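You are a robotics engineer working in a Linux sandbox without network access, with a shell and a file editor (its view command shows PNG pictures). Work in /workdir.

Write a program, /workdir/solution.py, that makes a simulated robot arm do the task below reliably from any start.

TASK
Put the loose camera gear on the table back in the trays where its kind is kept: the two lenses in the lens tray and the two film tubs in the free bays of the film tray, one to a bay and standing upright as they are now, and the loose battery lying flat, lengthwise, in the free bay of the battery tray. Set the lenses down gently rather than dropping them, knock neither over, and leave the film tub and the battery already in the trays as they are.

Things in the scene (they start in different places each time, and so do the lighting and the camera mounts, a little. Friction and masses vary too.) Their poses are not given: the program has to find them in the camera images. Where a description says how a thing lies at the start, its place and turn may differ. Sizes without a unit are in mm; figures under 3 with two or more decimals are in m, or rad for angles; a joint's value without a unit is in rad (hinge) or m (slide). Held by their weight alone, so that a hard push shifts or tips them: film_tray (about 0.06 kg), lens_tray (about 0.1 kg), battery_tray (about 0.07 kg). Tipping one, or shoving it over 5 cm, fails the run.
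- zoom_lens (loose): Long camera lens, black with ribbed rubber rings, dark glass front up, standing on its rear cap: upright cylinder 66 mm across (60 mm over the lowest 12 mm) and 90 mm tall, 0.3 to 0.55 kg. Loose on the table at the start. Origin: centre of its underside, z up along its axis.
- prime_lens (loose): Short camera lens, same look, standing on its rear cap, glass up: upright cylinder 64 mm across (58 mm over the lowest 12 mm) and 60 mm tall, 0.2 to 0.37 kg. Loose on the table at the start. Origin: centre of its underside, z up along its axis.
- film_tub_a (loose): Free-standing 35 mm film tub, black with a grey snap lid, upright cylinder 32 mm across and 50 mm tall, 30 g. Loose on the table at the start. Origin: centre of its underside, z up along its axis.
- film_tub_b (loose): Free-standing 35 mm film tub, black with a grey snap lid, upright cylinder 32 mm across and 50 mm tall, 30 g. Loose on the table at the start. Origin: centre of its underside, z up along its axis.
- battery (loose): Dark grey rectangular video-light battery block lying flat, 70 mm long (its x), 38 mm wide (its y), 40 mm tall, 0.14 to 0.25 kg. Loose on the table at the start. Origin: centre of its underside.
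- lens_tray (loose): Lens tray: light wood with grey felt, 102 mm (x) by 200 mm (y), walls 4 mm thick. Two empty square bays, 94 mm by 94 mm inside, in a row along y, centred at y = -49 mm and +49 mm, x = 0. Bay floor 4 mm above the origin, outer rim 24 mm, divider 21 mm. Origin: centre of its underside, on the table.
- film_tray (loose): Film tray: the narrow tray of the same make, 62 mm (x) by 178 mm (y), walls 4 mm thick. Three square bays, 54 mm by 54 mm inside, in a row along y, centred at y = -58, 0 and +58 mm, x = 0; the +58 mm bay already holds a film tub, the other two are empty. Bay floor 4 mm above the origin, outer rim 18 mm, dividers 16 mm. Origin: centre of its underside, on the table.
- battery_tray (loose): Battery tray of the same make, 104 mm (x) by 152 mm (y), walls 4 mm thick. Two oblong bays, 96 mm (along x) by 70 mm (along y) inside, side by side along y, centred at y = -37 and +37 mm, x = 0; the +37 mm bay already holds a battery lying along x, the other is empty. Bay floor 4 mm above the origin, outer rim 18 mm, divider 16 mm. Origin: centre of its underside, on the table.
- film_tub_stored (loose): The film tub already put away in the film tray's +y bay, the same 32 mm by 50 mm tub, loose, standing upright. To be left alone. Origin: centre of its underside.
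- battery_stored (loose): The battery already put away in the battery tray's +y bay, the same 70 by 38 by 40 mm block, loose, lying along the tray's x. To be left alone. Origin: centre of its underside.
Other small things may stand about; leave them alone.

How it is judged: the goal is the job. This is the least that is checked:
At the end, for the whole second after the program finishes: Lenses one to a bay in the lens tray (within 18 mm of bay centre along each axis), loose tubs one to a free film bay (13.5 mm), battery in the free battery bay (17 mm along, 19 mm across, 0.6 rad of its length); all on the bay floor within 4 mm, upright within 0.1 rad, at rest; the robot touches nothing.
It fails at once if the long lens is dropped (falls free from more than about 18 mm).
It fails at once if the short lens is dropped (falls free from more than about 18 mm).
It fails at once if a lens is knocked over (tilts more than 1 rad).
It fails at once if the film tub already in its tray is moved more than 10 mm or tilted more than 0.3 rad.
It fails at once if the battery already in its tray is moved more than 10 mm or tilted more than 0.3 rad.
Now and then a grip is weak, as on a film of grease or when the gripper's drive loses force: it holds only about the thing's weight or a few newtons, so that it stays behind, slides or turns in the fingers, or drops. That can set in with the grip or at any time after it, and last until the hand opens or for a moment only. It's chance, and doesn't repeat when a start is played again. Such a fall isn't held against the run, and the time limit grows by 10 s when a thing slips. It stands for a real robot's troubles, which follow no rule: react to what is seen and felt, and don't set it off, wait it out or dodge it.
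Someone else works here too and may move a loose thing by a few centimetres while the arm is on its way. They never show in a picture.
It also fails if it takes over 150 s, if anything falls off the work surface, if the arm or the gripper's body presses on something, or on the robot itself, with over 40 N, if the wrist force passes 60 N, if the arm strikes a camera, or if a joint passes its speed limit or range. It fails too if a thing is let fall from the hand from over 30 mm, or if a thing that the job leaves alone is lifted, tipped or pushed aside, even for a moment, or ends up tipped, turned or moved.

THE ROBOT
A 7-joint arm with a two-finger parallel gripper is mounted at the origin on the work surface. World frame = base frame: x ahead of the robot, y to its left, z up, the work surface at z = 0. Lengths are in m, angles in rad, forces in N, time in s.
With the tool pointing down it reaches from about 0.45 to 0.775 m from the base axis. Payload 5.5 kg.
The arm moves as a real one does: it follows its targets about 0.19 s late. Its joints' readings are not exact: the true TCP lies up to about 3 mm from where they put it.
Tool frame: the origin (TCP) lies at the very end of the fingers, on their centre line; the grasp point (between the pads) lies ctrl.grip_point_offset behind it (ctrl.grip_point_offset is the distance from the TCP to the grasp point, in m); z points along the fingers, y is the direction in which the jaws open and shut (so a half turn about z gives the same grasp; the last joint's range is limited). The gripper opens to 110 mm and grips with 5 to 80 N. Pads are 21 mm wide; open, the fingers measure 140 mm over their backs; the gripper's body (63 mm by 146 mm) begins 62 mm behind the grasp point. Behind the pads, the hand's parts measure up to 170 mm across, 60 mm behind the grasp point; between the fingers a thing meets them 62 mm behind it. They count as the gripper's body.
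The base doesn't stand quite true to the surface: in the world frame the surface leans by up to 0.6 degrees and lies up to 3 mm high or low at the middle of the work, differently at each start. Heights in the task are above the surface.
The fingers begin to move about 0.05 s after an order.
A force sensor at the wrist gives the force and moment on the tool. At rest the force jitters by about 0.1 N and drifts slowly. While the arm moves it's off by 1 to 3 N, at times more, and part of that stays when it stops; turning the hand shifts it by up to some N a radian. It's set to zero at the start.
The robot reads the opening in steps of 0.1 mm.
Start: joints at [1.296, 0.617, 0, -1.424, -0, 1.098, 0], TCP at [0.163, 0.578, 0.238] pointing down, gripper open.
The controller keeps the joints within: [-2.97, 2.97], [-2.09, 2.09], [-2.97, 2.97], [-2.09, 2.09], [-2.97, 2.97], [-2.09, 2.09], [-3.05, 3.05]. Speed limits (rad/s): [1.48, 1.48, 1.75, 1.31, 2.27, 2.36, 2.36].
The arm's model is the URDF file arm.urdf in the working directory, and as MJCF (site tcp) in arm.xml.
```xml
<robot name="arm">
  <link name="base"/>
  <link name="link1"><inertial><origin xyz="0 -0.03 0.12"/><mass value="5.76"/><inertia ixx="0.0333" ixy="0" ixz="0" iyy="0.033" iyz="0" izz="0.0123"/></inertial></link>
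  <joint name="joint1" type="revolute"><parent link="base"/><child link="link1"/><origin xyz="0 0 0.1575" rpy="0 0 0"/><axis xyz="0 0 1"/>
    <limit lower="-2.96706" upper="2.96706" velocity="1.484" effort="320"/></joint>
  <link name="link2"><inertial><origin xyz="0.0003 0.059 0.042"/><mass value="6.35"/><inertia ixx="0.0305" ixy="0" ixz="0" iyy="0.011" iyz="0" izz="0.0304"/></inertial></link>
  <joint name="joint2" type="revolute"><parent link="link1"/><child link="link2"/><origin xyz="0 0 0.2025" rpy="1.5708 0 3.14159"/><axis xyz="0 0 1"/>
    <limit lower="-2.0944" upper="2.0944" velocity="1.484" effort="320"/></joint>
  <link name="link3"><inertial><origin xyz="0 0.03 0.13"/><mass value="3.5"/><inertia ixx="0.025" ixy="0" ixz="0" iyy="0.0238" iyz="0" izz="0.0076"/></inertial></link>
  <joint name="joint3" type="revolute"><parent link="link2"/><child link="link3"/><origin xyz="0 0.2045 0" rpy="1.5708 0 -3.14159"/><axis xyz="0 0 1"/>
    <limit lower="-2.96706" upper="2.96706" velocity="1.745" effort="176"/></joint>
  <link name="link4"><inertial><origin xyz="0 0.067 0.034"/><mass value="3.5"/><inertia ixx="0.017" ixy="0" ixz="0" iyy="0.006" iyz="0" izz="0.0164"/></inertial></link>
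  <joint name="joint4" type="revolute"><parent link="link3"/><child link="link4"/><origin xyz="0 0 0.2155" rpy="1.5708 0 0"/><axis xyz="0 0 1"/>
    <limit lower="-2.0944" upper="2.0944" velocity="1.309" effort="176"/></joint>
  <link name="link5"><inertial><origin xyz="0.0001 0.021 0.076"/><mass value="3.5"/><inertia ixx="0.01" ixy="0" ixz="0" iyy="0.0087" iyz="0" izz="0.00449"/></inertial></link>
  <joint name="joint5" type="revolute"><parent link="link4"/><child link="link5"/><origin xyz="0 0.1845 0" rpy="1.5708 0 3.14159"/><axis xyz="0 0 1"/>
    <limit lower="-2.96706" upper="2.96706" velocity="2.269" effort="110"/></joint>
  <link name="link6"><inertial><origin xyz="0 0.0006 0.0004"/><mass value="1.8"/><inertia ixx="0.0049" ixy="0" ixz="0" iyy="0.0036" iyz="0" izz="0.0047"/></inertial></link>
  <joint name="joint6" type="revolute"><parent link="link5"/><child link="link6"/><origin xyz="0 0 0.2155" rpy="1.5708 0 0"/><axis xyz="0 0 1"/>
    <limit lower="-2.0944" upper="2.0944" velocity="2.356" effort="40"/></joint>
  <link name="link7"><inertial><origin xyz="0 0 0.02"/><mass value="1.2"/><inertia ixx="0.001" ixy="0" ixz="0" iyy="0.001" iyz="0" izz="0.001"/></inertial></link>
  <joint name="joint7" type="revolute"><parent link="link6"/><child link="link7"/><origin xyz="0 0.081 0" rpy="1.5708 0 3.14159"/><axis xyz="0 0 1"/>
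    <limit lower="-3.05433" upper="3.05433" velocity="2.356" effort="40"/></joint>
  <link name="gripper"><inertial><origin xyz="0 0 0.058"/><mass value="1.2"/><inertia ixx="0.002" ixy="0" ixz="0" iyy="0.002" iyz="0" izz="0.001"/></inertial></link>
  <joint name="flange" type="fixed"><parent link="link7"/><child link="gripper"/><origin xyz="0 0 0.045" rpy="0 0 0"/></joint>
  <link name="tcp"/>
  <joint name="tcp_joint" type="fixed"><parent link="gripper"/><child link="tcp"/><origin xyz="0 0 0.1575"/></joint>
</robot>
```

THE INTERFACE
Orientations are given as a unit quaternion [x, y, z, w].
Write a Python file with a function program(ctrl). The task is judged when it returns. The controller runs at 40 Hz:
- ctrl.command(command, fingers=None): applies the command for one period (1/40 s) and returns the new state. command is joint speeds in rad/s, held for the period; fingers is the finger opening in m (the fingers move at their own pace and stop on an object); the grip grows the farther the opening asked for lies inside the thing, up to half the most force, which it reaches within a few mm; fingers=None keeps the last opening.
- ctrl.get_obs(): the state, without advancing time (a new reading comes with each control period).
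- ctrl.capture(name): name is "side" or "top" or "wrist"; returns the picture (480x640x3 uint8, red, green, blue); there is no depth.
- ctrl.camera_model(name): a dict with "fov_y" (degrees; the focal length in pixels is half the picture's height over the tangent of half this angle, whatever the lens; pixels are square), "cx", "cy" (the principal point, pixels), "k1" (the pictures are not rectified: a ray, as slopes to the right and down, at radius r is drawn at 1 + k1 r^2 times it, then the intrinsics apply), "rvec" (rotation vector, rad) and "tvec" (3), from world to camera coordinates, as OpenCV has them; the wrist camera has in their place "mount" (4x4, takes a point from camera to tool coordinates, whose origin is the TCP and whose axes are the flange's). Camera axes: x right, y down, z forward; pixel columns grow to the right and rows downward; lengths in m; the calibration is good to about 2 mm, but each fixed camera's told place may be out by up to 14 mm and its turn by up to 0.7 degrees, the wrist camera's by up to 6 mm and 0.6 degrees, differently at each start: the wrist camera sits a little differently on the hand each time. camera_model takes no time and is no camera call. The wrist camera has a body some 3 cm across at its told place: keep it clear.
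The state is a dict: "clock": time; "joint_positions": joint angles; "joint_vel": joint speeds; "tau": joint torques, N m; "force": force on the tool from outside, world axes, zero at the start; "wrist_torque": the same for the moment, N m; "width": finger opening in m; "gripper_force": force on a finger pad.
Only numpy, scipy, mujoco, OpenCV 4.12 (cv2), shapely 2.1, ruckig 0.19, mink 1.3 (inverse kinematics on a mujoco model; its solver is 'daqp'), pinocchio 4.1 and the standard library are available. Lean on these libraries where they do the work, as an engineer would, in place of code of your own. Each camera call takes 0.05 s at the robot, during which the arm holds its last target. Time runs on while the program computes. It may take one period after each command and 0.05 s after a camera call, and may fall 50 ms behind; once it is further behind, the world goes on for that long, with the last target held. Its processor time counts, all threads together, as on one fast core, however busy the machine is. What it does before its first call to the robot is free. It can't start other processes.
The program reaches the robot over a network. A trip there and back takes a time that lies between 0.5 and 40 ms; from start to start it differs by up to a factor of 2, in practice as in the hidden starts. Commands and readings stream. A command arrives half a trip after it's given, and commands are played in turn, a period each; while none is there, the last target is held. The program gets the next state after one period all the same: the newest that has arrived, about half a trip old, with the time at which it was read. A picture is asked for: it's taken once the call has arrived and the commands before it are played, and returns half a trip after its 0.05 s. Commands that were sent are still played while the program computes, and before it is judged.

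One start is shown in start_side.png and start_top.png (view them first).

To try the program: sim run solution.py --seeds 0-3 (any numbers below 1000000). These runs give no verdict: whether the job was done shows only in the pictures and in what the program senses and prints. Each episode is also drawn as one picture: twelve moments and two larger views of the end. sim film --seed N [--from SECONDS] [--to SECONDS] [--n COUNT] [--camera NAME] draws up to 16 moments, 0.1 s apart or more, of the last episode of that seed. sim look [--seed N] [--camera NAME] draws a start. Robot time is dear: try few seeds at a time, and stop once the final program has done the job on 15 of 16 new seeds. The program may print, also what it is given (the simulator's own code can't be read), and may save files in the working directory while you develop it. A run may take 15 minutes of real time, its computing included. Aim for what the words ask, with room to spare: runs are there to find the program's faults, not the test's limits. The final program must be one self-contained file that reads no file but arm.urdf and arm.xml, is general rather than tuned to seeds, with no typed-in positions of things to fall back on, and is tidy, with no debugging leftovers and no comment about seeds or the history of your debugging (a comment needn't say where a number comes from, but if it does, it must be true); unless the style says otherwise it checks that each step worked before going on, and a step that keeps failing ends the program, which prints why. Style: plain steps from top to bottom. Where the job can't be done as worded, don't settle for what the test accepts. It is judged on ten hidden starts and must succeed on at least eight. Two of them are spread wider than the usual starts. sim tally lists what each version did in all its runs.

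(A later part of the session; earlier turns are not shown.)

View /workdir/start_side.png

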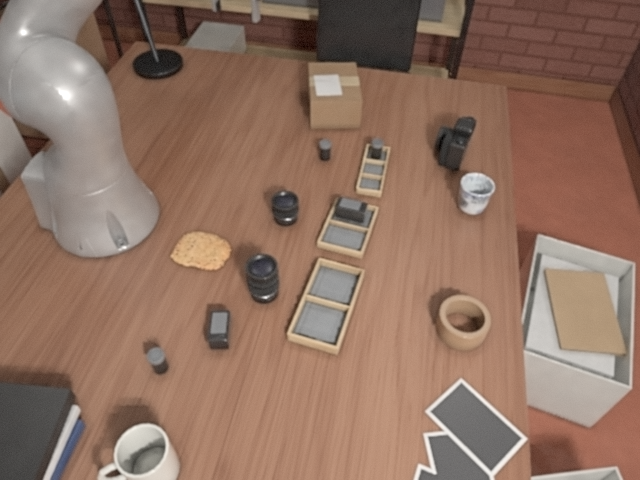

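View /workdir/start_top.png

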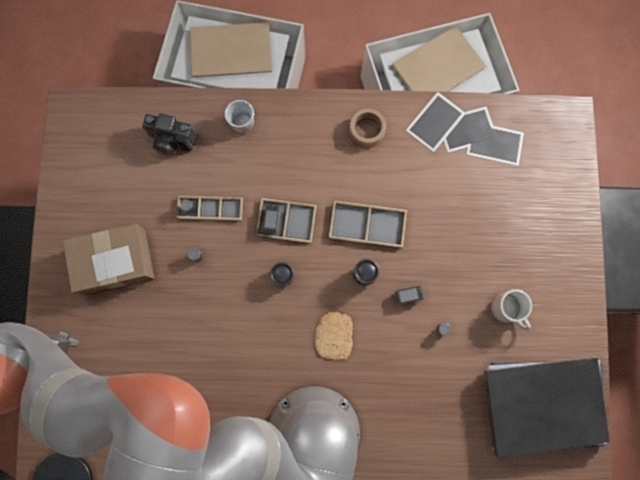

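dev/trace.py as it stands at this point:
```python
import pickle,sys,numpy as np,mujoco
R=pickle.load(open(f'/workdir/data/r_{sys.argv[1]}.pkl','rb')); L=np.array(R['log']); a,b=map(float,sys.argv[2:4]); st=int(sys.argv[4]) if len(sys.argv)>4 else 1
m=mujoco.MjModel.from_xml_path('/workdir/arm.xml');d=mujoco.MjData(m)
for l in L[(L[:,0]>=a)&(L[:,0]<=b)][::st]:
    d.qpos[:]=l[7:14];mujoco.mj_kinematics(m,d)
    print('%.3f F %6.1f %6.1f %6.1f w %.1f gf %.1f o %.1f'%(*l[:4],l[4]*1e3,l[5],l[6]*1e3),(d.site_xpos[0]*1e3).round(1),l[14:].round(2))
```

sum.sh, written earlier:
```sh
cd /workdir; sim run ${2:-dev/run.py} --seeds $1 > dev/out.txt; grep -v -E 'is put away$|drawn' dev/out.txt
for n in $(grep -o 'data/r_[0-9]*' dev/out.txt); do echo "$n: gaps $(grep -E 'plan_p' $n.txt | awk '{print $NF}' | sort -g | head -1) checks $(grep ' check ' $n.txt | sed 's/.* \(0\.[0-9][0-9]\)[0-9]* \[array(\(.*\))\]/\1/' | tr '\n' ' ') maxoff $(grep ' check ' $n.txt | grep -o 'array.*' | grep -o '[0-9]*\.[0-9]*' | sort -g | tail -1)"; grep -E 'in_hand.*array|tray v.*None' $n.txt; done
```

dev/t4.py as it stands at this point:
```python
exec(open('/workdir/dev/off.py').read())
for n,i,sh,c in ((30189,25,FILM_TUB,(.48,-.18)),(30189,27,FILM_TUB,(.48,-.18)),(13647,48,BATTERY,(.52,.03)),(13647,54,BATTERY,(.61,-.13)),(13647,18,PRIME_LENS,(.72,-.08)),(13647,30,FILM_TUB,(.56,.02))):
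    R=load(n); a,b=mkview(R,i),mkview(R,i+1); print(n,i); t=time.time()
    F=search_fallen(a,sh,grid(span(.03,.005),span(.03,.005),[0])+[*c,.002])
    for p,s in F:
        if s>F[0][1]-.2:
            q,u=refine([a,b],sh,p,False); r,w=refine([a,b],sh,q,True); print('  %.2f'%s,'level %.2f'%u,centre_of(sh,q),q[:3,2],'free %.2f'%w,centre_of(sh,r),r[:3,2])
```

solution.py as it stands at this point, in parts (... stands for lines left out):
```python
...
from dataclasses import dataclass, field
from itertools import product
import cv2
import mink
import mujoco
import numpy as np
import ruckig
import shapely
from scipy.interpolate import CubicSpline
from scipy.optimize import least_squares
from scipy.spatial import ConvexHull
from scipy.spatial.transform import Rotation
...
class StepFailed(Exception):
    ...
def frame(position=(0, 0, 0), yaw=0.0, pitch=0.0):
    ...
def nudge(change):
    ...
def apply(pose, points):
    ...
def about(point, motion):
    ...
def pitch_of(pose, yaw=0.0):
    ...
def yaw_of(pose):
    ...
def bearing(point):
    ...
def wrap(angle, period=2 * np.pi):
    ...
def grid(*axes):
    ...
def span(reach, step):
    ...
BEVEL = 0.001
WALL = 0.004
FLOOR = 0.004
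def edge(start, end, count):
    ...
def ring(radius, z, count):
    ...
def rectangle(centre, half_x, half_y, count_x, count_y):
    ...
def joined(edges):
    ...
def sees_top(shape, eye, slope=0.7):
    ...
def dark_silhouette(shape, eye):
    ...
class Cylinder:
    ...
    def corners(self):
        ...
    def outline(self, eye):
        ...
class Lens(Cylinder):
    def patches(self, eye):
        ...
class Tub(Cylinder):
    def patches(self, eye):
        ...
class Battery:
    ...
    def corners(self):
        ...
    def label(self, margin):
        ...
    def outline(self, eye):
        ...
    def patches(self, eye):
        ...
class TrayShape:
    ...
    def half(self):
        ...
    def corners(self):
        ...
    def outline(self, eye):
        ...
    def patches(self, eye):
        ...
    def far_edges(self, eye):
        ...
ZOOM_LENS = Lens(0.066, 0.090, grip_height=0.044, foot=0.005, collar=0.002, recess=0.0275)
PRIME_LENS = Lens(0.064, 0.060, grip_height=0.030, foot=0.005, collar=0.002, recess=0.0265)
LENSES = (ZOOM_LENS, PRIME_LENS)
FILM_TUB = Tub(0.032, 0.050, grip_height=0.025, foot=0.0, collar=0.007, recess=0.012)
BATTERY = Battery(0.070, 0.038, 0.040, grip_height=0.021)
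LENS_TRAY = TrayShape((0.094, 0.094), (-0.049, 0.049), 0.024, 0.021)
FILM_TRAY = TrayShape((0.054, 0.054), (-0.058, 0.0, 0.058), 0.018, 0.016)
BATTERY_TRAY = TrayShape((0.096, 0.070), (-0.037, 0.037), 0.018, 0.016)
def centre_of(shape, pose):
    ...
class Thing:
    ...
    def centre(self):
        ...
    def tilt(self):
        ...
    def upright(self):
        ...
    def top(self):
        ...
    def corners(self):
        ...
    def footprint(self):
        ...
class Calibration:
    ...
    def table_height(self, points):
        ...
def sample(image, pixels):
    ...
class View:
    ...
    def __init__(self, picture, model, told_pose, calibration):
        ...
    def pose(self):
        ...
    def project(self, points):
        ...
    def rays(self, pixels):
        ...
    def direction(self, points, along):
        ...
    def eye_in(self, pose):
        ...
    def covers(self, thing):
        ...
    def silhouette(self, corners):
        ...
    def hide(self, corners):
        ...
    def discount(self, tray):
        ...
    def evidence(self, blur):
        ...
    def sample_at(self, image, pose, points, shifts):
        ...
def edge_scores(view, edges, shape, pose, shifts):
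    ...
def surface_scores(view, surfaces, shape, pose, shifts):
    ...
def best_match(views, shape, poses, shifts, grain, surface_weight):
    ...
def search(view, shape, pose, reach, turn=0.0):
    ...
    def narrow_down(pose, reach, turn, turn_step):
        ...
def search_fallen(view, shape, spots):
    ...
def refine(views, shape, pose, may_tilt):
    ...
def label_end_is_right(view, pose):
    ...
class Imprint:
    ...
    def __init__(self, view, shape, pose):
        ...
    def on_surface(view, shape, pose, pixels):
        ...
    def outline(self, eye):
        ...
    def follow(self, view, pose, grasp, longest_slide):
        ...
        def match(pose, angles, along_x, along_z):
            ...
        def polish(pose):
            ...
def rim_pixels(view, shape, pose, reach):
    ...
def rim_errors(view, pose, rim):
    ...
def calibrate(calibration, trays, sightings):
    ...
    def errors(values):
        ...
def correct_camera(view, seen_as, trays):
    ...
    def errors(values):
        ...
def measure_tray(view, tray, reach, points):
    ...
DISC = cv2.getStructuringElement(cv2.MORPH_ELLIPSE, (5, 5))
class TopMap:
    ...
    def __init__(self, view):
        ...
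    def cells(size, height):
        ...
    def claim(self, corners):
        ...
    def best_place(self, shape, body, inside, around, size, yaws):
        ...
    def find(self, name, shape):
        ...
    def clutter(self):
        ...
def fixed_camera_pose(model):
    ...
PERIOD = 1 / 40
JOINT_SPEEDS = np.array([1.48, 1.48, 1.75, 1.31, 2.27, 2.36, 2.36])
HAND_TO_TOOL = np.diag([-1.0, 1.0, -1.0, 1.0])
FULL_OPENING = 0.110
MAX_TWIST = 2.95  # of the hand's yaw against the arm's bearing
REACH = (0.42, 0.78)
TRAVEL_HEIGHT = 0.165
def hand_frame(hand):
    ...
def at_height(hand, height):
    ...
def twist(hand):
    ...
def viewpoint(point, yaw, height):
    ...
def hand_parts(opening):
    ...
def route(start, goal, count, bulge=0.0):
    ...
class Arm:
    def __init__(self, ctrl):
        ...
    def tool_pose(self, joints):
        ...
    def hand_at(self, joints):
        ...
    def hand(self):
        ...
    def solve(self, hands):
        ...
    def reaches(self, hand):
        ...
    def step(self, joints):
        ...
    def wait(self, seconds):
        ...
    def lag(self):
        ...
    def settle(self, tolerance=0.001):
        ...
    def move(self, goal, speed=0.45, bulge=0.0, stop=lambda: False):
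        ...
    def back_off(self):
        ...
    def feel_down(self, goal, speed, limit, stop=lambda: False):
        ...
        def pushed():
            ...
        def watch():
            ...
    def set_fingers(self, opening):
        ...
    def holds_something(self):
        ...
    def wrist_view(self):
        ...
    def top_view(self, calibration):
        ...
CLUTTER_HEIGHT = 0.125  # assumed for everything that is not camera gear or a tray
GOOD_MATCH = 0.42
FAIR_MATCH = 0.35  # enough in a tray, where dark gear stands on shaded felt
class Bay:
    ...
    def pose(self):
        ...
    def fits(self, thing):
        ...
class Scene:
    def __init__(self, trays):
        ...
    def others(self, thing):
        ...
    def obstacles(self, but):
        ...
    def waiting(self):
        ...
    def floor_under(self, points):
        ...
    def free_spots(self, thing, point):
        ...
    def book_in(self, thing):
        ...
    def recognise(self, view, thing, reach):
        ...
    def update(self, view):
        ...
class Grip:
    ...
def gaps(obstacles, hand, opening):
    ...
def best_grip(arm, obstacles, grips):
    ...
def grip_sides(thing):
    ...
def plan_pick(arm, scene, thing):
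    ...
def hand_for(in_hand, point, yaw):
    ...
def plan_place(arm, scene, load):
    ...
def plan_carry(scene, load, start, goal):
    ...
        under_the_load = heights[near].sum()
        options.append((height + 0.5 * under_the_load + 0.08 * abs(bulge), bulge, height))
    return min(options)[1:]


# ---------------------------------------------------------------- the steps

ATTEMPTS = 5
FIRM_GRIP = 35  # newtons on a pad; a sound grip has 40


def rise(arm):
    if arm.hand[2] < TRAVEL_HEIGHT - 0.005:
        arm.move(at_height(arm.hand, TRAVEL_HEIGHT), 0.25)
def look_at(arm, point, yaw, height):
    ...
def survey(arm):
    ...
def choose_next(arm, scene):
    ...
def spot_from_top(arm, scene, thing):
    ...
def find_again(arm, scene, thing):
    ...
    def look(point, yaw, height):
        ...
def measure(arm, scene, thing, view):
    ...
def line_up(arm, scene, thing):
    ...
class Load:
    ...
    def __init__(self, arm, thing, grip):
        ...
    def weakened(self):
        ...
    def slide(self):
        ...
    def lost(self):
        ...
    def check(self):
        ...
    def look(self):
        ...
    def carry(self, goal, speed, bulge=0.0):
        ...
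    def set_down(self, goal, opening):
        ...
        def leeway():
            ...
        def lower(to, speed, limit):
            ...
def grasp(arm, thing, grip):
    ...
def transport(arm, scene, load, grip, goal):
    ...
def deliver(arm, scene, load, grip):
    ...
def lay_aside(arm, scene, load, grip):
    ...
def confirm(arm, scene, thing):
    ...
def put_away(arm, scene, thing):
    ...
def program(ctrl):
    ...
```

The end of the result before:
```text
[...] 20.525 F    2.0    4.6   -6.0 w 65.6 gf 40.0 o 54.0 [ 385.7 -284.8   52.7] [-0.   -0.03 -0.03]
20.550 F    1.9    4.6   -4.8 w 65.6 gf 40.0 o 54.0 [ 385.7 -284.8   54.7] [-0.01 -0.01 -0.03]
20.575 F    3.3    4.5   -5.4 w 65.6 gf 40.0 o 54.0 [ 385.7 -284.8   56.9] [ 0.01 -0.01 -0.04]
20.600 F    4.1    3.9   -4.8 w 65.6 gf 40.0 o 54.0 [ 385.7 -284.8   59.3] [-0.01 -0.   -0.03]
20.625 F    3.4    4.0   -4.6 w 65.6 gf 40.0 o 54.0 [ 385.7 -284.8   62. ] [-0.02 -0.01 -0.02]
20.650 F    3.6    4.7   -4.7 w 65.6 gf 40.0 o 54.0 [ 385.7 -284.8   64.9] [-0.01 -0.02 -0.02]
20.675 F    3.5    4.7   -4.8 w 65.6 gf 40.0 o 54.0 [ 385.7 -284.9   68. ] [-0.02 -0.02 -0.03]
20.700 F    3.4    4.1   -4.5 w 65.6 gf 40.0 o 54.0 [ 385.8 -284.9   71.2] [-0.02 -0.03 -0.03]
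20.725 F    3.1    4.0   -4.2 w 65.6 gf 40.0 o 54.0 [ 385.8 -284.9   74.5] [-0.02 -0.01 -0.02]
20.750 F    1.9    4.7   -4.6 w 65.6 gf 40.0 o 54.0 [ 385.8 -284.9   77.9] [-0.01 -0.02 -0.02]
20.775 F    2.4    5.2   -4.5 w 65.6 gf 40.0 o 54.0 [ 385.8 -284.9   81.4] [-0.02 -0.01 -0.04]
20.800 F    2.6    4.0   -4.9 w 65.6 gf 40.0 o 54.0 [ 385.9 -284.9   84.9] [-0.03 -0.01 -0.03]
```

```bash
cd /workdir && grep -E '^ *(2[4-9]|3[0-4])\.' data/r_30189.txt; python dev/trace.py 30189 20.5 32.5 8
```

```text
 24.54 in_hand v12 (array([ 0.5,  0. , -7. ]), np.float64(-9.990048222057383e-25))
 24.54   search v12 TrayShape 0.0240 reach 0.0060 score 0.80 at [0.6584 0.1985 0.    ] moved [-1.  2.]
 24.54 tray v12 lens tray [0.6596 0.1961]
 25.32 feel False left -0.0
 30.82 feel True left 4.3
 31.29 feel True left 6.9
 31.52 fingers 0.0820 0.0814 0.0000
 32.80   search v13 Lens 0.0900 reach 0.0150 score 0.60 at [0.6574 0.1476 0.004 ] moved [1.  0.4]
 32.80 check second lens 0.5988 [array([0.9712, 0.4656])]
 32.80 PRINT 33 s: the second lens is put away
 32.80 plan_pick first lens [0.4669 0.3111 0.03   5.7596 0.    ] 0.0860 0.0300
 32.80 plan_pick first lens [0.4669 0.3111 0.03   5.7596 0.    ] 0.0860 0.0300
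 34.26   search v14 Lens 0.0900 reach 0.0120 score 0.34 at [0.4785 0.3127 0.    ] moved [11.6  1.6]
 34.26   search v14 Lens 0.0600 reach 0.0120 score 0.63 at [0.4673 0.3111 0.    ] moved [0.4 0. ]
 34.26 plan_pick first lens [0.4673 0.3111 0.03   5.7596 0.    ] 0.0860 0.0300
20.500 F    1.6    5.1   -4.8 w 65.6 gf 40.0 o 54.0 [ 385.6 -284.8   51. ] [-0.02 -0.01 -0.01]
20.700 F    3.4    4.1   -4.5 w 65.6 gf 40.0 o 54.0 [ 385.8 -284.9   71.2] [-0.02 -0.03 -0.03]
20.900 F    3.3    4.7   -3.3 w 65.6 gf 40.0 o 54.0 [ 385.9 -285.    98.5] [-0.02 -0.01 -0.03]
21.100 F    2.0    4.8   -3.3 w 65.6 gf 40.0 o 54.0 [ 385.9 -285.   117.4] [-0.04 -0.01 -0.02]
21.300 F    2.8    4.5   -3.8 w 65.6 gf 40.0 o 54.0 [ 385.8 -284.9  123. ] [-0.02 -0.01 -0.02]
21.708 F    2.7    4.2   -4.1 w 65.6 gf 40.0 o 54.0 [ 385.7 -284.8  123.9] [-0.01 -0.01 -0.03]
21.908 F    0.4    4.5   -4.0 w 65.6 gf 40.0 o 54.0 [ 388.9 -284.7  123.9] [-0.03  0.12 -0.02]
22.108 F   -0.8    3.1   -5.1 w 65.6 gf 40.0 o 54.0 [ 414.4 -282.8  124. ] [-0.07  0.16 -0.02]
22.308 F    3.6    2.4   -4.3 w 65.6 gf 40.0 o 54.0 [ 464.9 -274.2  124.1] [-0.08  0.01 -0.02]
22.508 F    3.6    5.9   -5.1 w 65.6 gf 40.0 o 54.0 [ 520.8 -256.3  124.1] [-0.07 -0.02 -0.01]
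22.708 F    3.4    4.2   -5.1 w 65.6 gf 40.0 o 54.0 [ 573.7 -228.7  124.1] [-0.06 -0.05 -0.02]
22.908 F    1.8    5.1   -3.8 w 65.6 gf 40.0 o 54.0 [ 620.2 -191.2  124.1] [-0.07 -0.07 -0.02]
23.108 F    1.5    3.5   -3.4 w 65.6 gf 40.0 o 54.0 [ 657.2 -144.3  124. ] [-0.05 -0.09  0.  ]
23.308 F    2.9    2.5   -3.8 w 65.6 gf 40.0 o 54.0 [682.  -90.1 123.9] [-0.02 -0.09 -0.01]
23.508 F    3.5    4.4   -3.9 w 65.6 gf 40.0 o 54.0 [693.3 -31.4 123.8] [-0.02 -0.09 -0.  ]
23.708 F    1.5    5.2   -3.1 w 65.6 gf 40.0 o 54.0 [691.6  28.3 123.6] [-0.   -0.08  0.01]
23.908 F    1.8    3.9   -5.1 w 65.6 gf 40.0 o 54.0 [679.1  86.3 123.5] [ 0.08 -0.03  0.02]
24.108 F   -0.2    5.4   -3.6 w 65.6 gf 40.0 o 54.0 [663.9 129.4 123.4] [0.17 0.04 0.03]
24.308 F    0.5    5.0   -3.9 w 65.6 gf 40.0 o 54.0 [657.3 144.8 123.3] [0.05 0.02 0.02]
24.742 F    0.6    4.4   -4.1 w 65.6 gf 40.0 o 54.0 [656.  147.5 123.3] [-0.   -0.02  0.02]
24.942 F    0.4    4.4   -3.2 w 65.6 gf 40.0 o 54.0 [656.  147.6 122.7] [-0.   -0.01  0.01]
25.142 F    0.7    4.5   -4.7 w 65.6 gf 40.0 o 54.0 [656.  147.6 116.2] [-0.   -0.02  0.02]
25.342 F    1.1    4.3   -4.7 w 65.6 gf 40.0 o 54.0 [655.9 147.6 108. ] [-0.   -0.01  0.02]
25.542 F    0.6    4.6   -4.1 w 65.6 gf 40.0 o 54.0 [655.9 147.6 105.3] [ 0.   -0.01  0.02]
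25.742 F    0.2    4.4   -3.7 w 65.6 gf 40.0 o 54.0 [655.9 147.6 103.3] [-0.   -0.02  0.01]
25.942 F    0.5    4.7   -3.7 w 65.6 gf 40.0 o 54.0 [655.9 147.6 101.3] [-0.01 -0.01  0.02]
26.142 F    0.4    4.6   -3.8 w 65.6 gf 40.0 o 54.0 [655.9 147.6  99.3] [ 0.   -0.02  0.01]
26.342 F    0.7    4.8   -3.9 w 65.6 gf 40.0 o 54.0 [655.9 147.6  97.3] [-0.01 -0.02  0.02]
26.542 F    0.4    4.8   -3.7 w 65.6 gf 40.0 o 54.0 [655.9 147.6  95.3] [-0.   -0.02  0.01]
26.742 F    0.3    4.6   -3.9 w 65.6 gf 40.0 o 54.0 [655.9 147.6  93.3] [ 0.   -0.02  0.01]
26.942 F    0.3    4.4   -3.8 w 65.6 gf 40.0 o 54.0 [655.9 147.6  91.3] [ 0.   -0.02  0.02]
27.142 F    0.8    4.3   -4.0 w 65.6 gf 40.0 o 54.0 [655.9 147.6  89.3] [ 0.01 -0.02  0.01]
27.342 F    0.8    4.8   -4.0 w 65.6 gf 40.0 o 54.0 [655.9 147.6  87.3] [-0.01 -0.02  0.03]
27.542 F    0.7    4.6   -3.7 w 65.6 gf 40.0 o 54.0 [655.9 147.6  85.3] [-0.02 -0.01  0.01]
27.742 F    0.2    4.6   -3.8 w 65.6 gf 40.0 o 54.0 [655.9 147.6  83.3] [-0.   -0.    0.02]
27.942 F    0.3    4.3   -3.8 w 65.6 gf 40.0 o 54.0 [655.9 147.6  81.3] [-0.02 -0.02  0.02]
28.142 F    0.1    4.4   -3.8 w 65.6 gf 40.0 o 54.0 [655.9 147.6  79.3] [-0.01 -0.01 -0.  ]
28.342 F    0.6    4.3   -4.1 w 65.6 gf 40.0 o 54.0 [655.9 147.6  77.3] [-0.01 -0.02  0.01]
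28.542 F    0.7    4.7   -4.4 w 65.6 gf 40.0 o 54.0 [655.9 147.6  75.3] [ 0.01 -0.01  0.01]
28.742 F    0.3    3.9   -3.9 w 65.6 gf 40.0 o 54.0 [655.9 147.6  73.3] [ 0.01 -0.01  0.01]
28.942 F    1.0    4.4   -3.7 w 65.6 gf 40.0 o 54.0 [655.9 147.6  71.3] [-0.01 -0.01  0.02]
29.142 F    0.4    4.4   -3.7 w 65.6 gf 40.0 o 54.0 [655.9 147.6  69.3] [-0.02 -0.01  0.01]
29.342 F    0.8    4.7   -4.0 w 65.6 gf 40.0 o 54.0 [655.9 147.6  67.3] [-0.   -0.01  0.02]
29.542 F    0.5    4.7   -4.2 w 65.6 gf 40.0 o 54.0 [655.9 147.6  65.3] [-0.01 -0.01  0.03]
29.742 F    0.8    4.5   -3.9 w 65.6 gf 40.0 o 54.0 [655.9 147.6  63.3] [-0.01 -0.    0.02]
29.942 F    0.2    4.5   -3.7 w 65.6 gf 40.0 o 54.0 [655.9 147.6  61.3] [ 0.   -0.01  0.02]
30.142 F    0.7    4.5   -3.6 w 65.6 gf 40.0 o 54.0 [655.9 147.6  59.3] [-0.   -0.02  0.01]
30.342 F    0.2    4.5   -3.6 w 65.6 gf 40.0 o 54.0 [655.9 147.6  57.3] [-0.   -0.02  0.02]
30.542 F    0.5    4.5   -4.1 w 65.6 gf 40.0 o 54.0 [655.9 147.6  55.3] [-0.   -0.01  0.01]
30.742 F   -1.1    2.4    7.3 w 65.6 gf 40.0 o 54.0 [656.1 147.4  54.7] [-0.26  0.44  0.06]
30.942 F    0.4    3.9    1.8 w 65.6 gf 40.0 o 54.0 [656.  147.5  54.8] [-0.02  0.06  0.03]
31.142 F   -0.5    2.0    9.0 w 65.6 gf 40.0 o 54.0 [656.1 147.4  54.7] [-0.32  0.31  0.04]
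31.342 F   -0.5    3.3    3.1 w 65.6 gf 40.0 o 82.0 [656.1 147.4  54.8] [-0.08  0.28  0.04]
31.542 F    0.7    4.4   -0.0 w 81.7 gf 0.0 o 82.0 [656.  147.5  54.7] [ 0.   -0.02  0.02]
31.742 F    0.8    4.4   -0.6 w 81.9 gf 0.0 o 82.0 [656.  147.5  55.7] [-0.   -0.02  0.01]
31.942 F    0.2    5.0   -1.8 w 81.9 gf 0.0 o 82.0 [655.9 147.5  70.9] [ 0.01 -0.    0.02]
32.142 F    0.1    4.3   -0.9 w 81.9 gf 0.0 o 82.0 [656.3 147.6 109.3] [ 0.01 -0.01  0.02]
32.342 F    2.5    5.0    1.6 w 81.9 gf 0.0 o 82.0 [656.5 147.6 147.2] [ 0.   -0.01  0.02]
```

```bash
cd /workdir && cat dev/off.py; cat dev/hook.py; grep -l "nowhere\|spot_from" data/*.txt; ls dev
```

```text
import pickle,sys,glob,re,time
sys.path.insert(0,'/workdir/dev');from mont import *
exec(''.join(open(f'/workdir/dev/{f}.py').read() for f in ('a_head','b_vision','c_arm','d_task')))
np.set_printoptions(precision=3,suppress=True,linewidth=200)
def load(n):
    R=pickle.load(open(f'/workdir/data/r_{n}.pkl','rb')); return R
def mkview(R,i):
    d=R['views'][i]; v=View(d['pic'],d['model'],d['told'],Calibration(*d['cal']))
    T=d['told']@np.linalg.inv(d['model']['mount'])@HAND_TO_TOOL; T[2,3]-=v.calibration.table_height(T[:3,3]); v.hand=T
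    for f in hand_parts(d['width']-.004)[:2]: v.hide(apply(T,f*[1.2,1,1]-[0,0,.002]))
    v.hide(apply(T,grid([-.03,.025],[-.09,.09],[.072]))); return v
def cases(R):
    """(shape, look views, grasp view, hover view, check view, pick pose, placed pose)"""
    out=[]
    for e in R['ev']:
        m=re.search(r'in_hand v(\d+)',e)
        if m:
            k=int(m.group(1)); chk=[f for f in R['fits'] if f[0]==k+1]
            if not chk: continue
            w=R['views'][k]['width']; sh=min((ZOOM_LENS,PRIME_LENS,FILM_TUB,BATTERY),key=lambda s:abs(s.width-.0004-w))
            h=R['views'][k-1]['hand']
            f=min([f for f in R['fits'] if f[0]==k-2],key=lambda f:np.linalg.norm(f[5][:2,3]-h[:2]))
            out.append((sh,k,f[5],chk[0][5]))
    return out


# ---- development instrumentation
import pickle as _pk
_R={'views':[],'log':[],'ev':[],'fits':[]}; _A=[None]
np.set_printoptions(precision=4,suppress=True,linewidth=200)
def log(*a):
    _R['ev'].append('%6.2f '%_A[0].state['clock']+' '.join(('%.4f'%x if isinstance(x,(float,np.floating)) else str(x)) for x in a))
def _wrapm(cls,name,post):
    f=cls[name] if isinstance(cls,dict) else getattr(cls,name)
    def g(*a,**k):
        r=f(*a,**k); post(r,*a,**k); return r
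    if isinstance(cls,dict): cls[name]=g
    else: setattr(cls,name,g)
_wrapm(Arm,'__init__',lambda r,s,c:_A.__setitem__(0,s))
_wrapm(Arm,'step',lambda r,s,j:_R['log'].append(np.r_[s.state['clock'],s.state['force'],s.state['width'],s.state['gripper_force'],s.opening,s.state['joint_positions'],s.state['wrist_torque']]))
def _v(r,s,pic,model,told,cal):
    s.idx=len(_R['views']); _R['views'].append(dict(pic=pic,model=model,told=told,t=_A[0].state['clock'],hand=_A[0].hand,width=_A[0].state['width'],cal=cal))
_wrapm(View,'__init__',_v)
def _fit(v,sh,p,sc):
    _R['fits'].append((v.idx,v.project(apply(p,sh.outline(v.eye_in(p))[0])),sc,type(sh).__name__,0,p))
def _s(r,v,sh,pose,reach,*a,**k):
    _fit(v,sh,*r); log('  search v%d'%v.idx,type(sh).__name__,sh.height,'reach',reach,'score %.2f'%r[1],'at',r[0][:3,3],'moved',(r[0]-pose)[:2,3]*1e3)
G=globals()
_wrapm(G,'search',_s)
_wrapm(G,'calibrate',lambda r,c,*a:log('calib',r,c.mount[:3,3],c.table))
_wrapm(G,'measure_tray',lambda r,v,t,*a,**k:log('tray v%d'%v.idx,t.name,t.pose[:2,3] if r else None))
_wrapm(G,'plan_pick',lambda r,arm,s,t:log('plan_pick',t.name,r.hand,r.opening,r.gap))
_wrapm(G,'plan_place',lambda r,*a,**k:log('plan_place',r.hand,r.opening,r.gap))
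_wrapm(G,'plan_carry',lambda r,*a,**k:log('plan_carry',np.array(r)))
def _ih(r,im,v,pose,g,l):
    _fit(v,im,pose if r is None else r,1); log('in_hand v%d'%v.idx,None if r is None else ((np.linalg.inv(g)@(r-pose))[:3,3]*1e3,pitch_of(np.linalg.inv(g)@r)))
_wrapm(Imprint,'follow',_ih)
_wrapm(G,'search_fallen',lambda r,v,sh,*a:log('fallen v%d'%v.idx,[(round(s,2),p[:3,3],p[:3,2]) for p,s in r]))
def _rf(r,vs,sh,p,may_tilt):
    for v in vs:_fit(v,sh,*r)
    log('refine',may_tilt,[v.idx for v in vs],r[1],r[0][:3,3],r[0][:3,2])
_wrapm(G,'refine',_rf)
_wrapm(G,'confirm',lambda r,a,s,t:log('check',t.name,_R['fits'][-1][2],[(np.linalg.inv(b.pose)@t.pose)[:2,3]*1e3 for b in s.bays if b.holds is t]))
_wrapm(Arm,'set_fingers',lambda r,s,o:log('fingers',o,s.state['width'],s.state['gripper_force']))
_wrapm(Arm,'feel_down',lambda r,s,g,*a,**k:log('feel',r,'left %.1f'%((s.hand[2]-g[2])*1e3)))
#INJECT
_prog=program; _print=print
def print(*a): log('PRINT',*a); _print(*a)
def program(ctrl):
    try: _prog(ctrl)
    finally:
        for v in _R['views']: v['cal']=(v['cal'].mount,v['cal'].table)
        name='data/r_%d'%(int(_R['views'][0]['pic'].sum())%100000); _print(name)
        _pk.dump(_R,open(name+'.pkl','wb')); open(name+'.txt','w').write('\n'.join(_R['ev'])+'\n')
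a_head.py
b_vision.py
build.sh
c_arm.py
d_task.py
hook.py
inj.py
mont.py
off.py
out.txt
p0.py
p1.py
run.py
run_inj.py
show.py
sum.sh
t2.py
t3.py
t4.py
t5.py
t_l.py
t_top.py
t_w.py
trace.py
```

```bash
cd /workdir && cat > dev/t6.py <<'P'
exec(open('/workdir/dev/off.py').read())
import os; os.chdir('/workdir')
class Mock:
    grip_point_offset=0.01
    def __init__(s,R):
        s.R=R; s.q=np.array([1.296,0.617,0,-1.424,0,1.098,0.]); s.t=0; s.w=.11; s.i=0
    def get_obs(s): return dict(clock=s.t,joint_positions=s.q.copy(),force=np.zeros(3),width=s.w,gripper_force=0.)
    def command(s,c,fingers=None):
        s.q=s.q+c/40; s.t+=.025; s.w=fingers; return s.get_obs()
    def camera_model(s,n): return s.R['views'][0 if n=='top' else 1]['model']
    def capture(s,n):
        if n=='top': return s.R['views'][0]['pic']
        s.i+=1
        return s.R['views'][s.i]['pic'] if s.i<=s.n else np.full((480,640,3),(160,120,100),np.uint8)
for rid in (81792,59430,30189):
    R=load(rid); c=Mock(R); c.n=6; arm=Arm(c); sc=survey(arm)
    for th in sc.gear:
        th.astray=True
        print(rid,th.name,th.centre,spot_from_top(arm,sc,th)); th.astray=False
th=sc.gear[2]; th.astray=True
try: find_again(arm,sc,th)
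except StepFailed as e: print('failed as it should:',e)
c=Mock(R); c.n=6; program(c); print(c.t)
P
python dev/t6.py
```

```text
81792 first lens [ 0.515 -0.187  0.045] [ 0.51  -0.185  0.045]
81792 second lens [0.415 0.229 0.03 ] [0.413 0.23  0.03 ]
81792 battery [ 0.37 -0.37  0.02] [ 0.37 -0.37  0.02]
81792 first film tub [ 0.503 -0.083  0.025] [ 0.503 -0.083  0.025]
81792 second film tub [0.42  0.107 0.025] [0.42  0.107 0.025]
59430 first lens [0.55  0.087 0.045] [0.55  0.087 0.045]
59430 second lens [0.435 0.351 0.03 ] [0.433 0.347 0.03 ]
59430 battery [ 0.475 -0.125  0.02 ] [ 0.475 -0.125  0.02 ]
59430 first film tub [0.448 0.006 0.025] [0.445 0.005 0.025]
59430 second film tub [ 0.436 -0.291  0.025] [ 0.435 -0.29   0.025]
30189 first lens [0.463 0.302 0.045] [0.463 0.302 0.045]
30189 second lens [ 0.375 -0.298  0.045] [ 0.375 -0.298  0.045]
30189 battery [0.458 0.058 0.02 ] [0.458 0.055 0.02 ]
30189 first film tub [ 0.418 -0.176  0.025] [ 0.415 -0.18   0.025]
30189 second film tub [ 0.462 -0.134  0.025] [ 0.46  -0.135  0.025]
failed as it should: the battery is nowhere to be seen
9 s: the first lens is not where it was; trying again
13 s: the first lens is nowhere to be seen; trying again
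16 s: the first lens is nowhere to be seen; trying again
19 s: the first lens is nowhere to be seen; trying again
Giving up: the first lens is nowhere to be seen
21.47499999999985
```

```bash
cd /workdir && awk 'length>120' solution.py; grep -n -i -E "seed|debug|log\(|pickle|open\(" solution.py; md5sum solution.py; sim run solution.py --seeds 202-205
```

```text
327:        self.tone = np.log(green + 10)
e4cdbb96399f3cd22b19d999d51e6ec7  solution.py
seed 202: ran (141.07 s, 5.52 s of it while the program computed)
  peaks (forces smoothed over 0.04 s; joint_speed as a share of its limit): {'wrist_N': 14.41, 'joint_speed': 0.7}
  printed:
    28 s: the first lens is put away
    43 s: the second lens is put away
    48 s: the grip on the second film tub is weak; gripping again
    57 s: the second film tub is put away
    69 s: the first film tub is put away
    83 s: the battery does not stay put; trying again
    97 s: the battery does not stay put; trying again
    112 s: the battery does not stay put; trying again
    126 s: the battery does not stay put; trying again
    Giving up: the battery does not stay put
seed 203: ran (82.03 s, 3.79 s of it while the program computed)
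  peaks (forces smoothed over 0.04 s; joint_speed as a share of its limit): {'wrist_N': 8.09, 'joint_speed': 0.7}; upsets: ['zoom_lens was moved 23 mm at 15.3 s']
  printed:
    26 s: the second lens is put away
    43 s: the first lens is put away
    56 s: the first film tub is put away
    69 s: the second film tub is put away
    81 s: the battery is put away
    Everything is put away.
seed 204: ran (79.56 s, 3.63 s of it while the program computed)
  peaks (forces smoothed over 0.04 s; joint_speed as a share of its limit): {'wrist_N': 11.57, 'joint_speed': 0.7}
  printed:
    26 s: the first lens is put away
    39 s: the second lens is put away
    51 s: the second film tub is put away
    66 s: the first film tub is put away
    78 s: the battery is put away
    Everything is put away.
seed 205: ran (96.32 s, 5.91 s of it while the program computed)
  peaks (forces smoothed over 0.04 s; joint_speed as a share of its limit): {'wrist_N': 14.93, 'joint_speed': 0.7}; upsets: ['zoom_lens was moved 21 mm at 13.8 s']
  printed:
    28 s: the second lens is put away
    44 s: the first lens is put away
    57 s: the second film tub is put away
    62 s: the grip on the first film tub is weak; gripping again
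    71 s: the first film tub is put away
    77 s: the hold on the battery gave way at the lift; trying again
    95 s: the battery is put away
    Everything is put away.
seed 202 drawn, picture: /workdir/pics/film_32_202.png
seed 203 drawn, picture: /workdir/pics/film_32_203.png
seed 204 drawn, picture: /workdir/pics/film_32_204.png
seed 205 drawn, picture: /workdir/pics/film_32_205.png
4 run
```

View /workdir/pics/film_32_202.png

```bash
cd /workdir && sim film --seed 202 --from 69 --to 84 --n 12 --camera wrist
```

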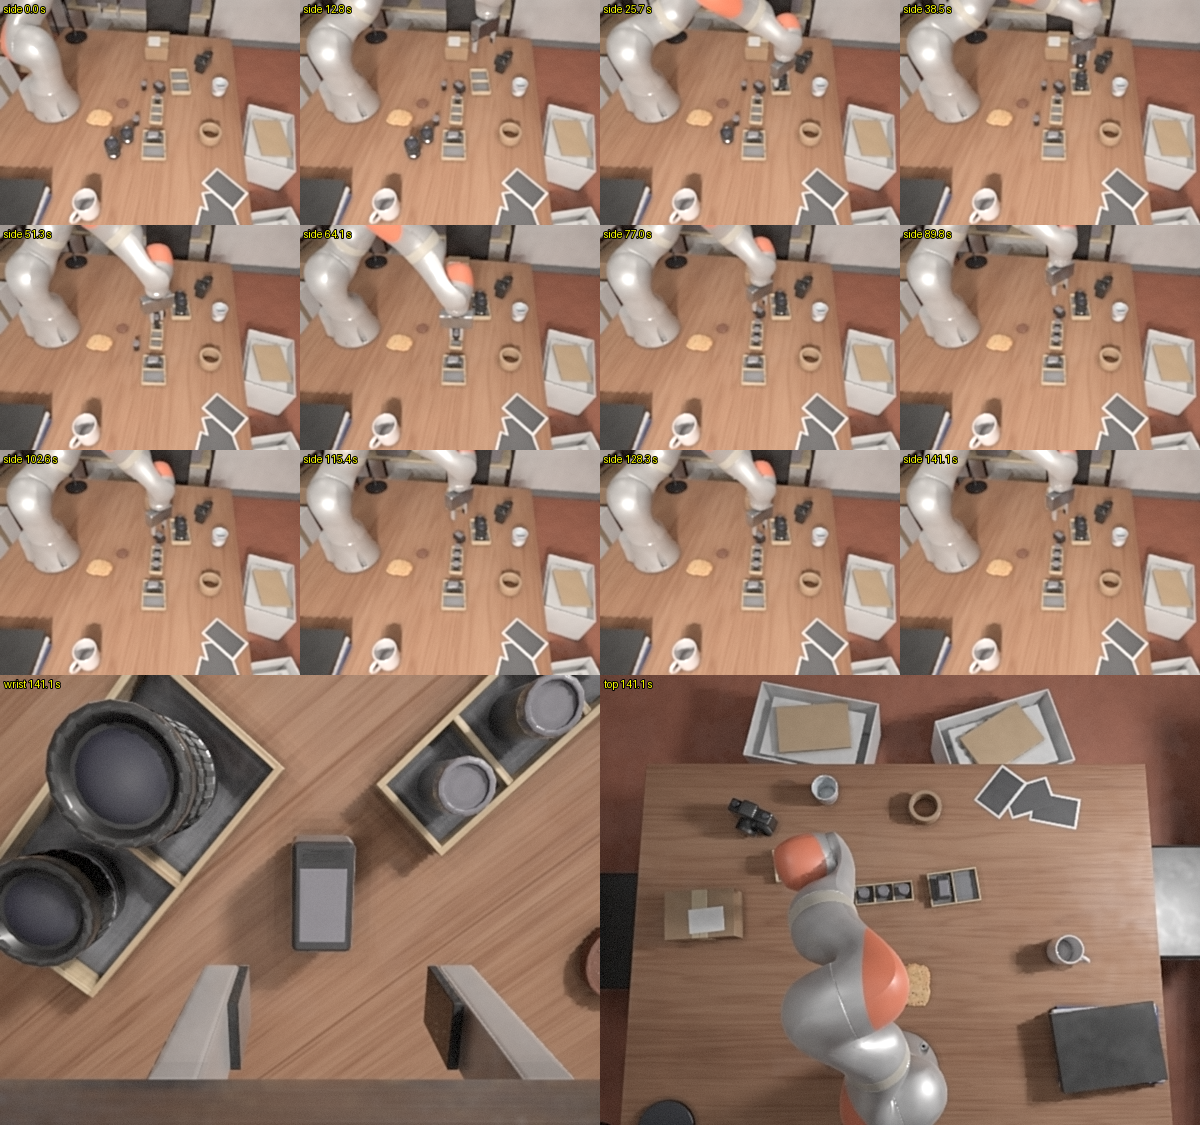

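```text
picture: /workdir/pics/part_0_202.png
```

View /workdir/pics/part_0_202.png

```bash
cd /workdir && sed 's/^ATTEMPTS = 5/ATTEMPTS = 3/' dev/run.py > dev/run_a.py && sh dev/sum.sh 202 dev/run_a.py; n=$(grep -o 'data/r_[0-9]*' dev/out.txt); grep -A40 'plan_pick battery' $n.txt | head -70
```

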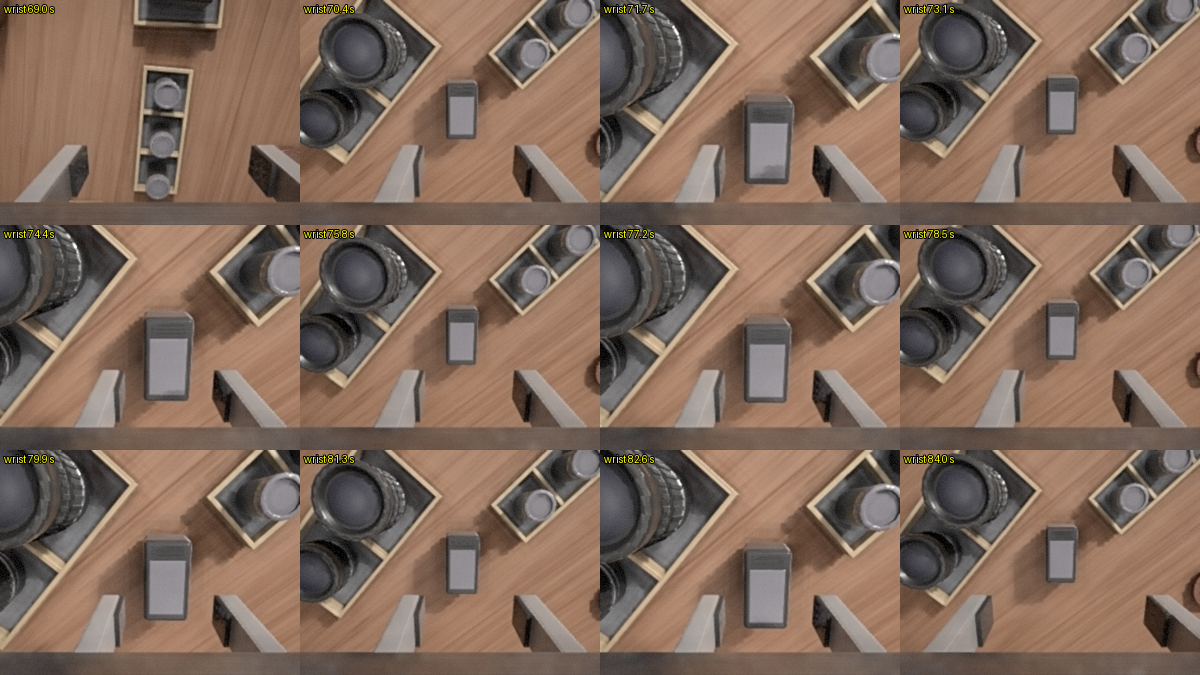

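```text
seed 202: ran (95.72 s, 4.12 s of it while the program computed)
  peaks (forces smoothed over 0.04 s; joint_speed as a share of its limit): {'wrist_N': 13.63, 'joint_speed': 0.7}
  printed:
    77 s: the battery does not stay put; trying again
    86 s: the battery does not stay put; trying again
    Giving up: the battery does not stay put
    data/r_82644
1 run
data/r_82644: gaps 0.0100 checks 0.54 0.51 0.68 0.66  maxoff 1.0882
 67.60 plan_pick battery [ 0.5249  0.2007  0.021  -0.6933  0.    ] 0.0600 0.0143
 67.60 plan_pick battery [ 0.5249  0.2007  0.021  -0.6933  0.    ] 0.0600 0.0143
 69.02   search v31 Battery 0.0400 reach 0.0120 score 0.79 at [0.5259 0.2003 0.    ] moved [ 1.  -0.4]
 69.02 plan_pick battery [ 0.5259  0.2003  0.021  -0.68    0.    ] 0.0600 0.0138
 70.38   search v32 Battery 0.0400 reach 0.0120 score 0.75 at [0.5199 0.2049 0.    ] moved [-6.   4.6]
 71.47 plan_pick battery [ 0.5199  0.2049  0.021  -0.68    0.    ] 0.0600 0.0204
 73.08   search v33 Battery 0.0400 reach 0.0120 score 0.73 at [0.5255 0.2003 0.    ] moved [ 5.6 -4.6]
 74.17 plan_pick battery [ 0.5255  0.2003  0.021  -0.68    0.    ] 0.0600 0.0142
 75.78   search v34 Battery 0.0400 reach 0.0120 score 0.75 at [0.5199 0.2049 0.    ] moved [-5.6  4.6]
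 76.88 PRINT 77 s: the battery does not stay put; trying again
 76.88 plan_pick battery [ 0.5199  0.2049  0.021  -0.68    0.    ] 0.0600 0.0204
 76.88 plan_pick battery [ 0.5199  0.2049  0.021  -0.68    0.    ] 0.0600 0.0204
 77.46   search v35 Battery 0.0400 reach 0.0120 score 0.80 at [0.5255 0.2003 0.    ] moved [ 5.6 -4.6]
 77.46 plan_pick battery [ 0.5255  0.2003  0.021  -0.6933  0.    ] 0.0600 0.0136
 79.13   search v36 Battery 0.0400 reach 0.0120 score 0.75 at [0.5199 0.2049 0.    ] moved [-5.6  4.6]
 80.22 plan_pick battery [ 0.5199  0.2049  0.021  -0.68    0.    ] 0.0600 0.0204
 81.84   search v37 Battery 0.0400 reach 0.0120 score 0.73 at [0.5255 0.2003 0.    ] moved [ 5.6 -4.6]
 82.93 plan_pick battery [ 0.5255  0.2003  0.021  -0.68    0.    ] 0.0600 0.0142
 84.55   search v38 Battery 0.0400 reach 0.0120 score 0.75 at [0.5199 0.2049 0.    ] moved [-5.6  4.6]
 85.65 PRINT 86 s: the battery does not stay put; trying again
 85.65 plan_pick battery [ 0.5199  0.2049  0.021  -0.68    0.    ] 0.0600 0.0204
 85.65 plan_pick battery [ 0.5199  0.2049  0.021  -0.68    0.    ] 0.0600 0.0204
 86.24   search v39 Battery 0.0400 reach 0.0120 score 0.80 at [0.5255 0.2003 0.    ] moved [ 5.6 -4.6]
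 86.24 plan_pick battery [ 0.5255  0.2003  0.021  -0.6933  0.    ] 0.0600 0.0136
 87.91   search v40 Battery 0.0400 reach 0.0120 score 0.75 at [0.5199 0.2049 0.    ] moved [-5.6  4.6]
 89.01 plan_pick battery [ 0.5199  0.2049  0.021  -0.68    0.    ] 0.0600 0.0204
 90.62   search v41 Battery 0.0400 reach 0.0120 score 0.73 at [0.5255 0.2003 0.    ] moved [ 5.6 -4.6]
 91.71 plan_pick battery [ 0.5255  0.2003  0.021  -0.68    0.    ] 0.0600 0.0142
 93.32   search v42 Battery 0.0400 reach 0.0120 score 0.75 at [0.5199 0.2049 0.    ] moved [-5.6  4.6]
 94.41 PRINT Giving up: the battery does not stay put
```

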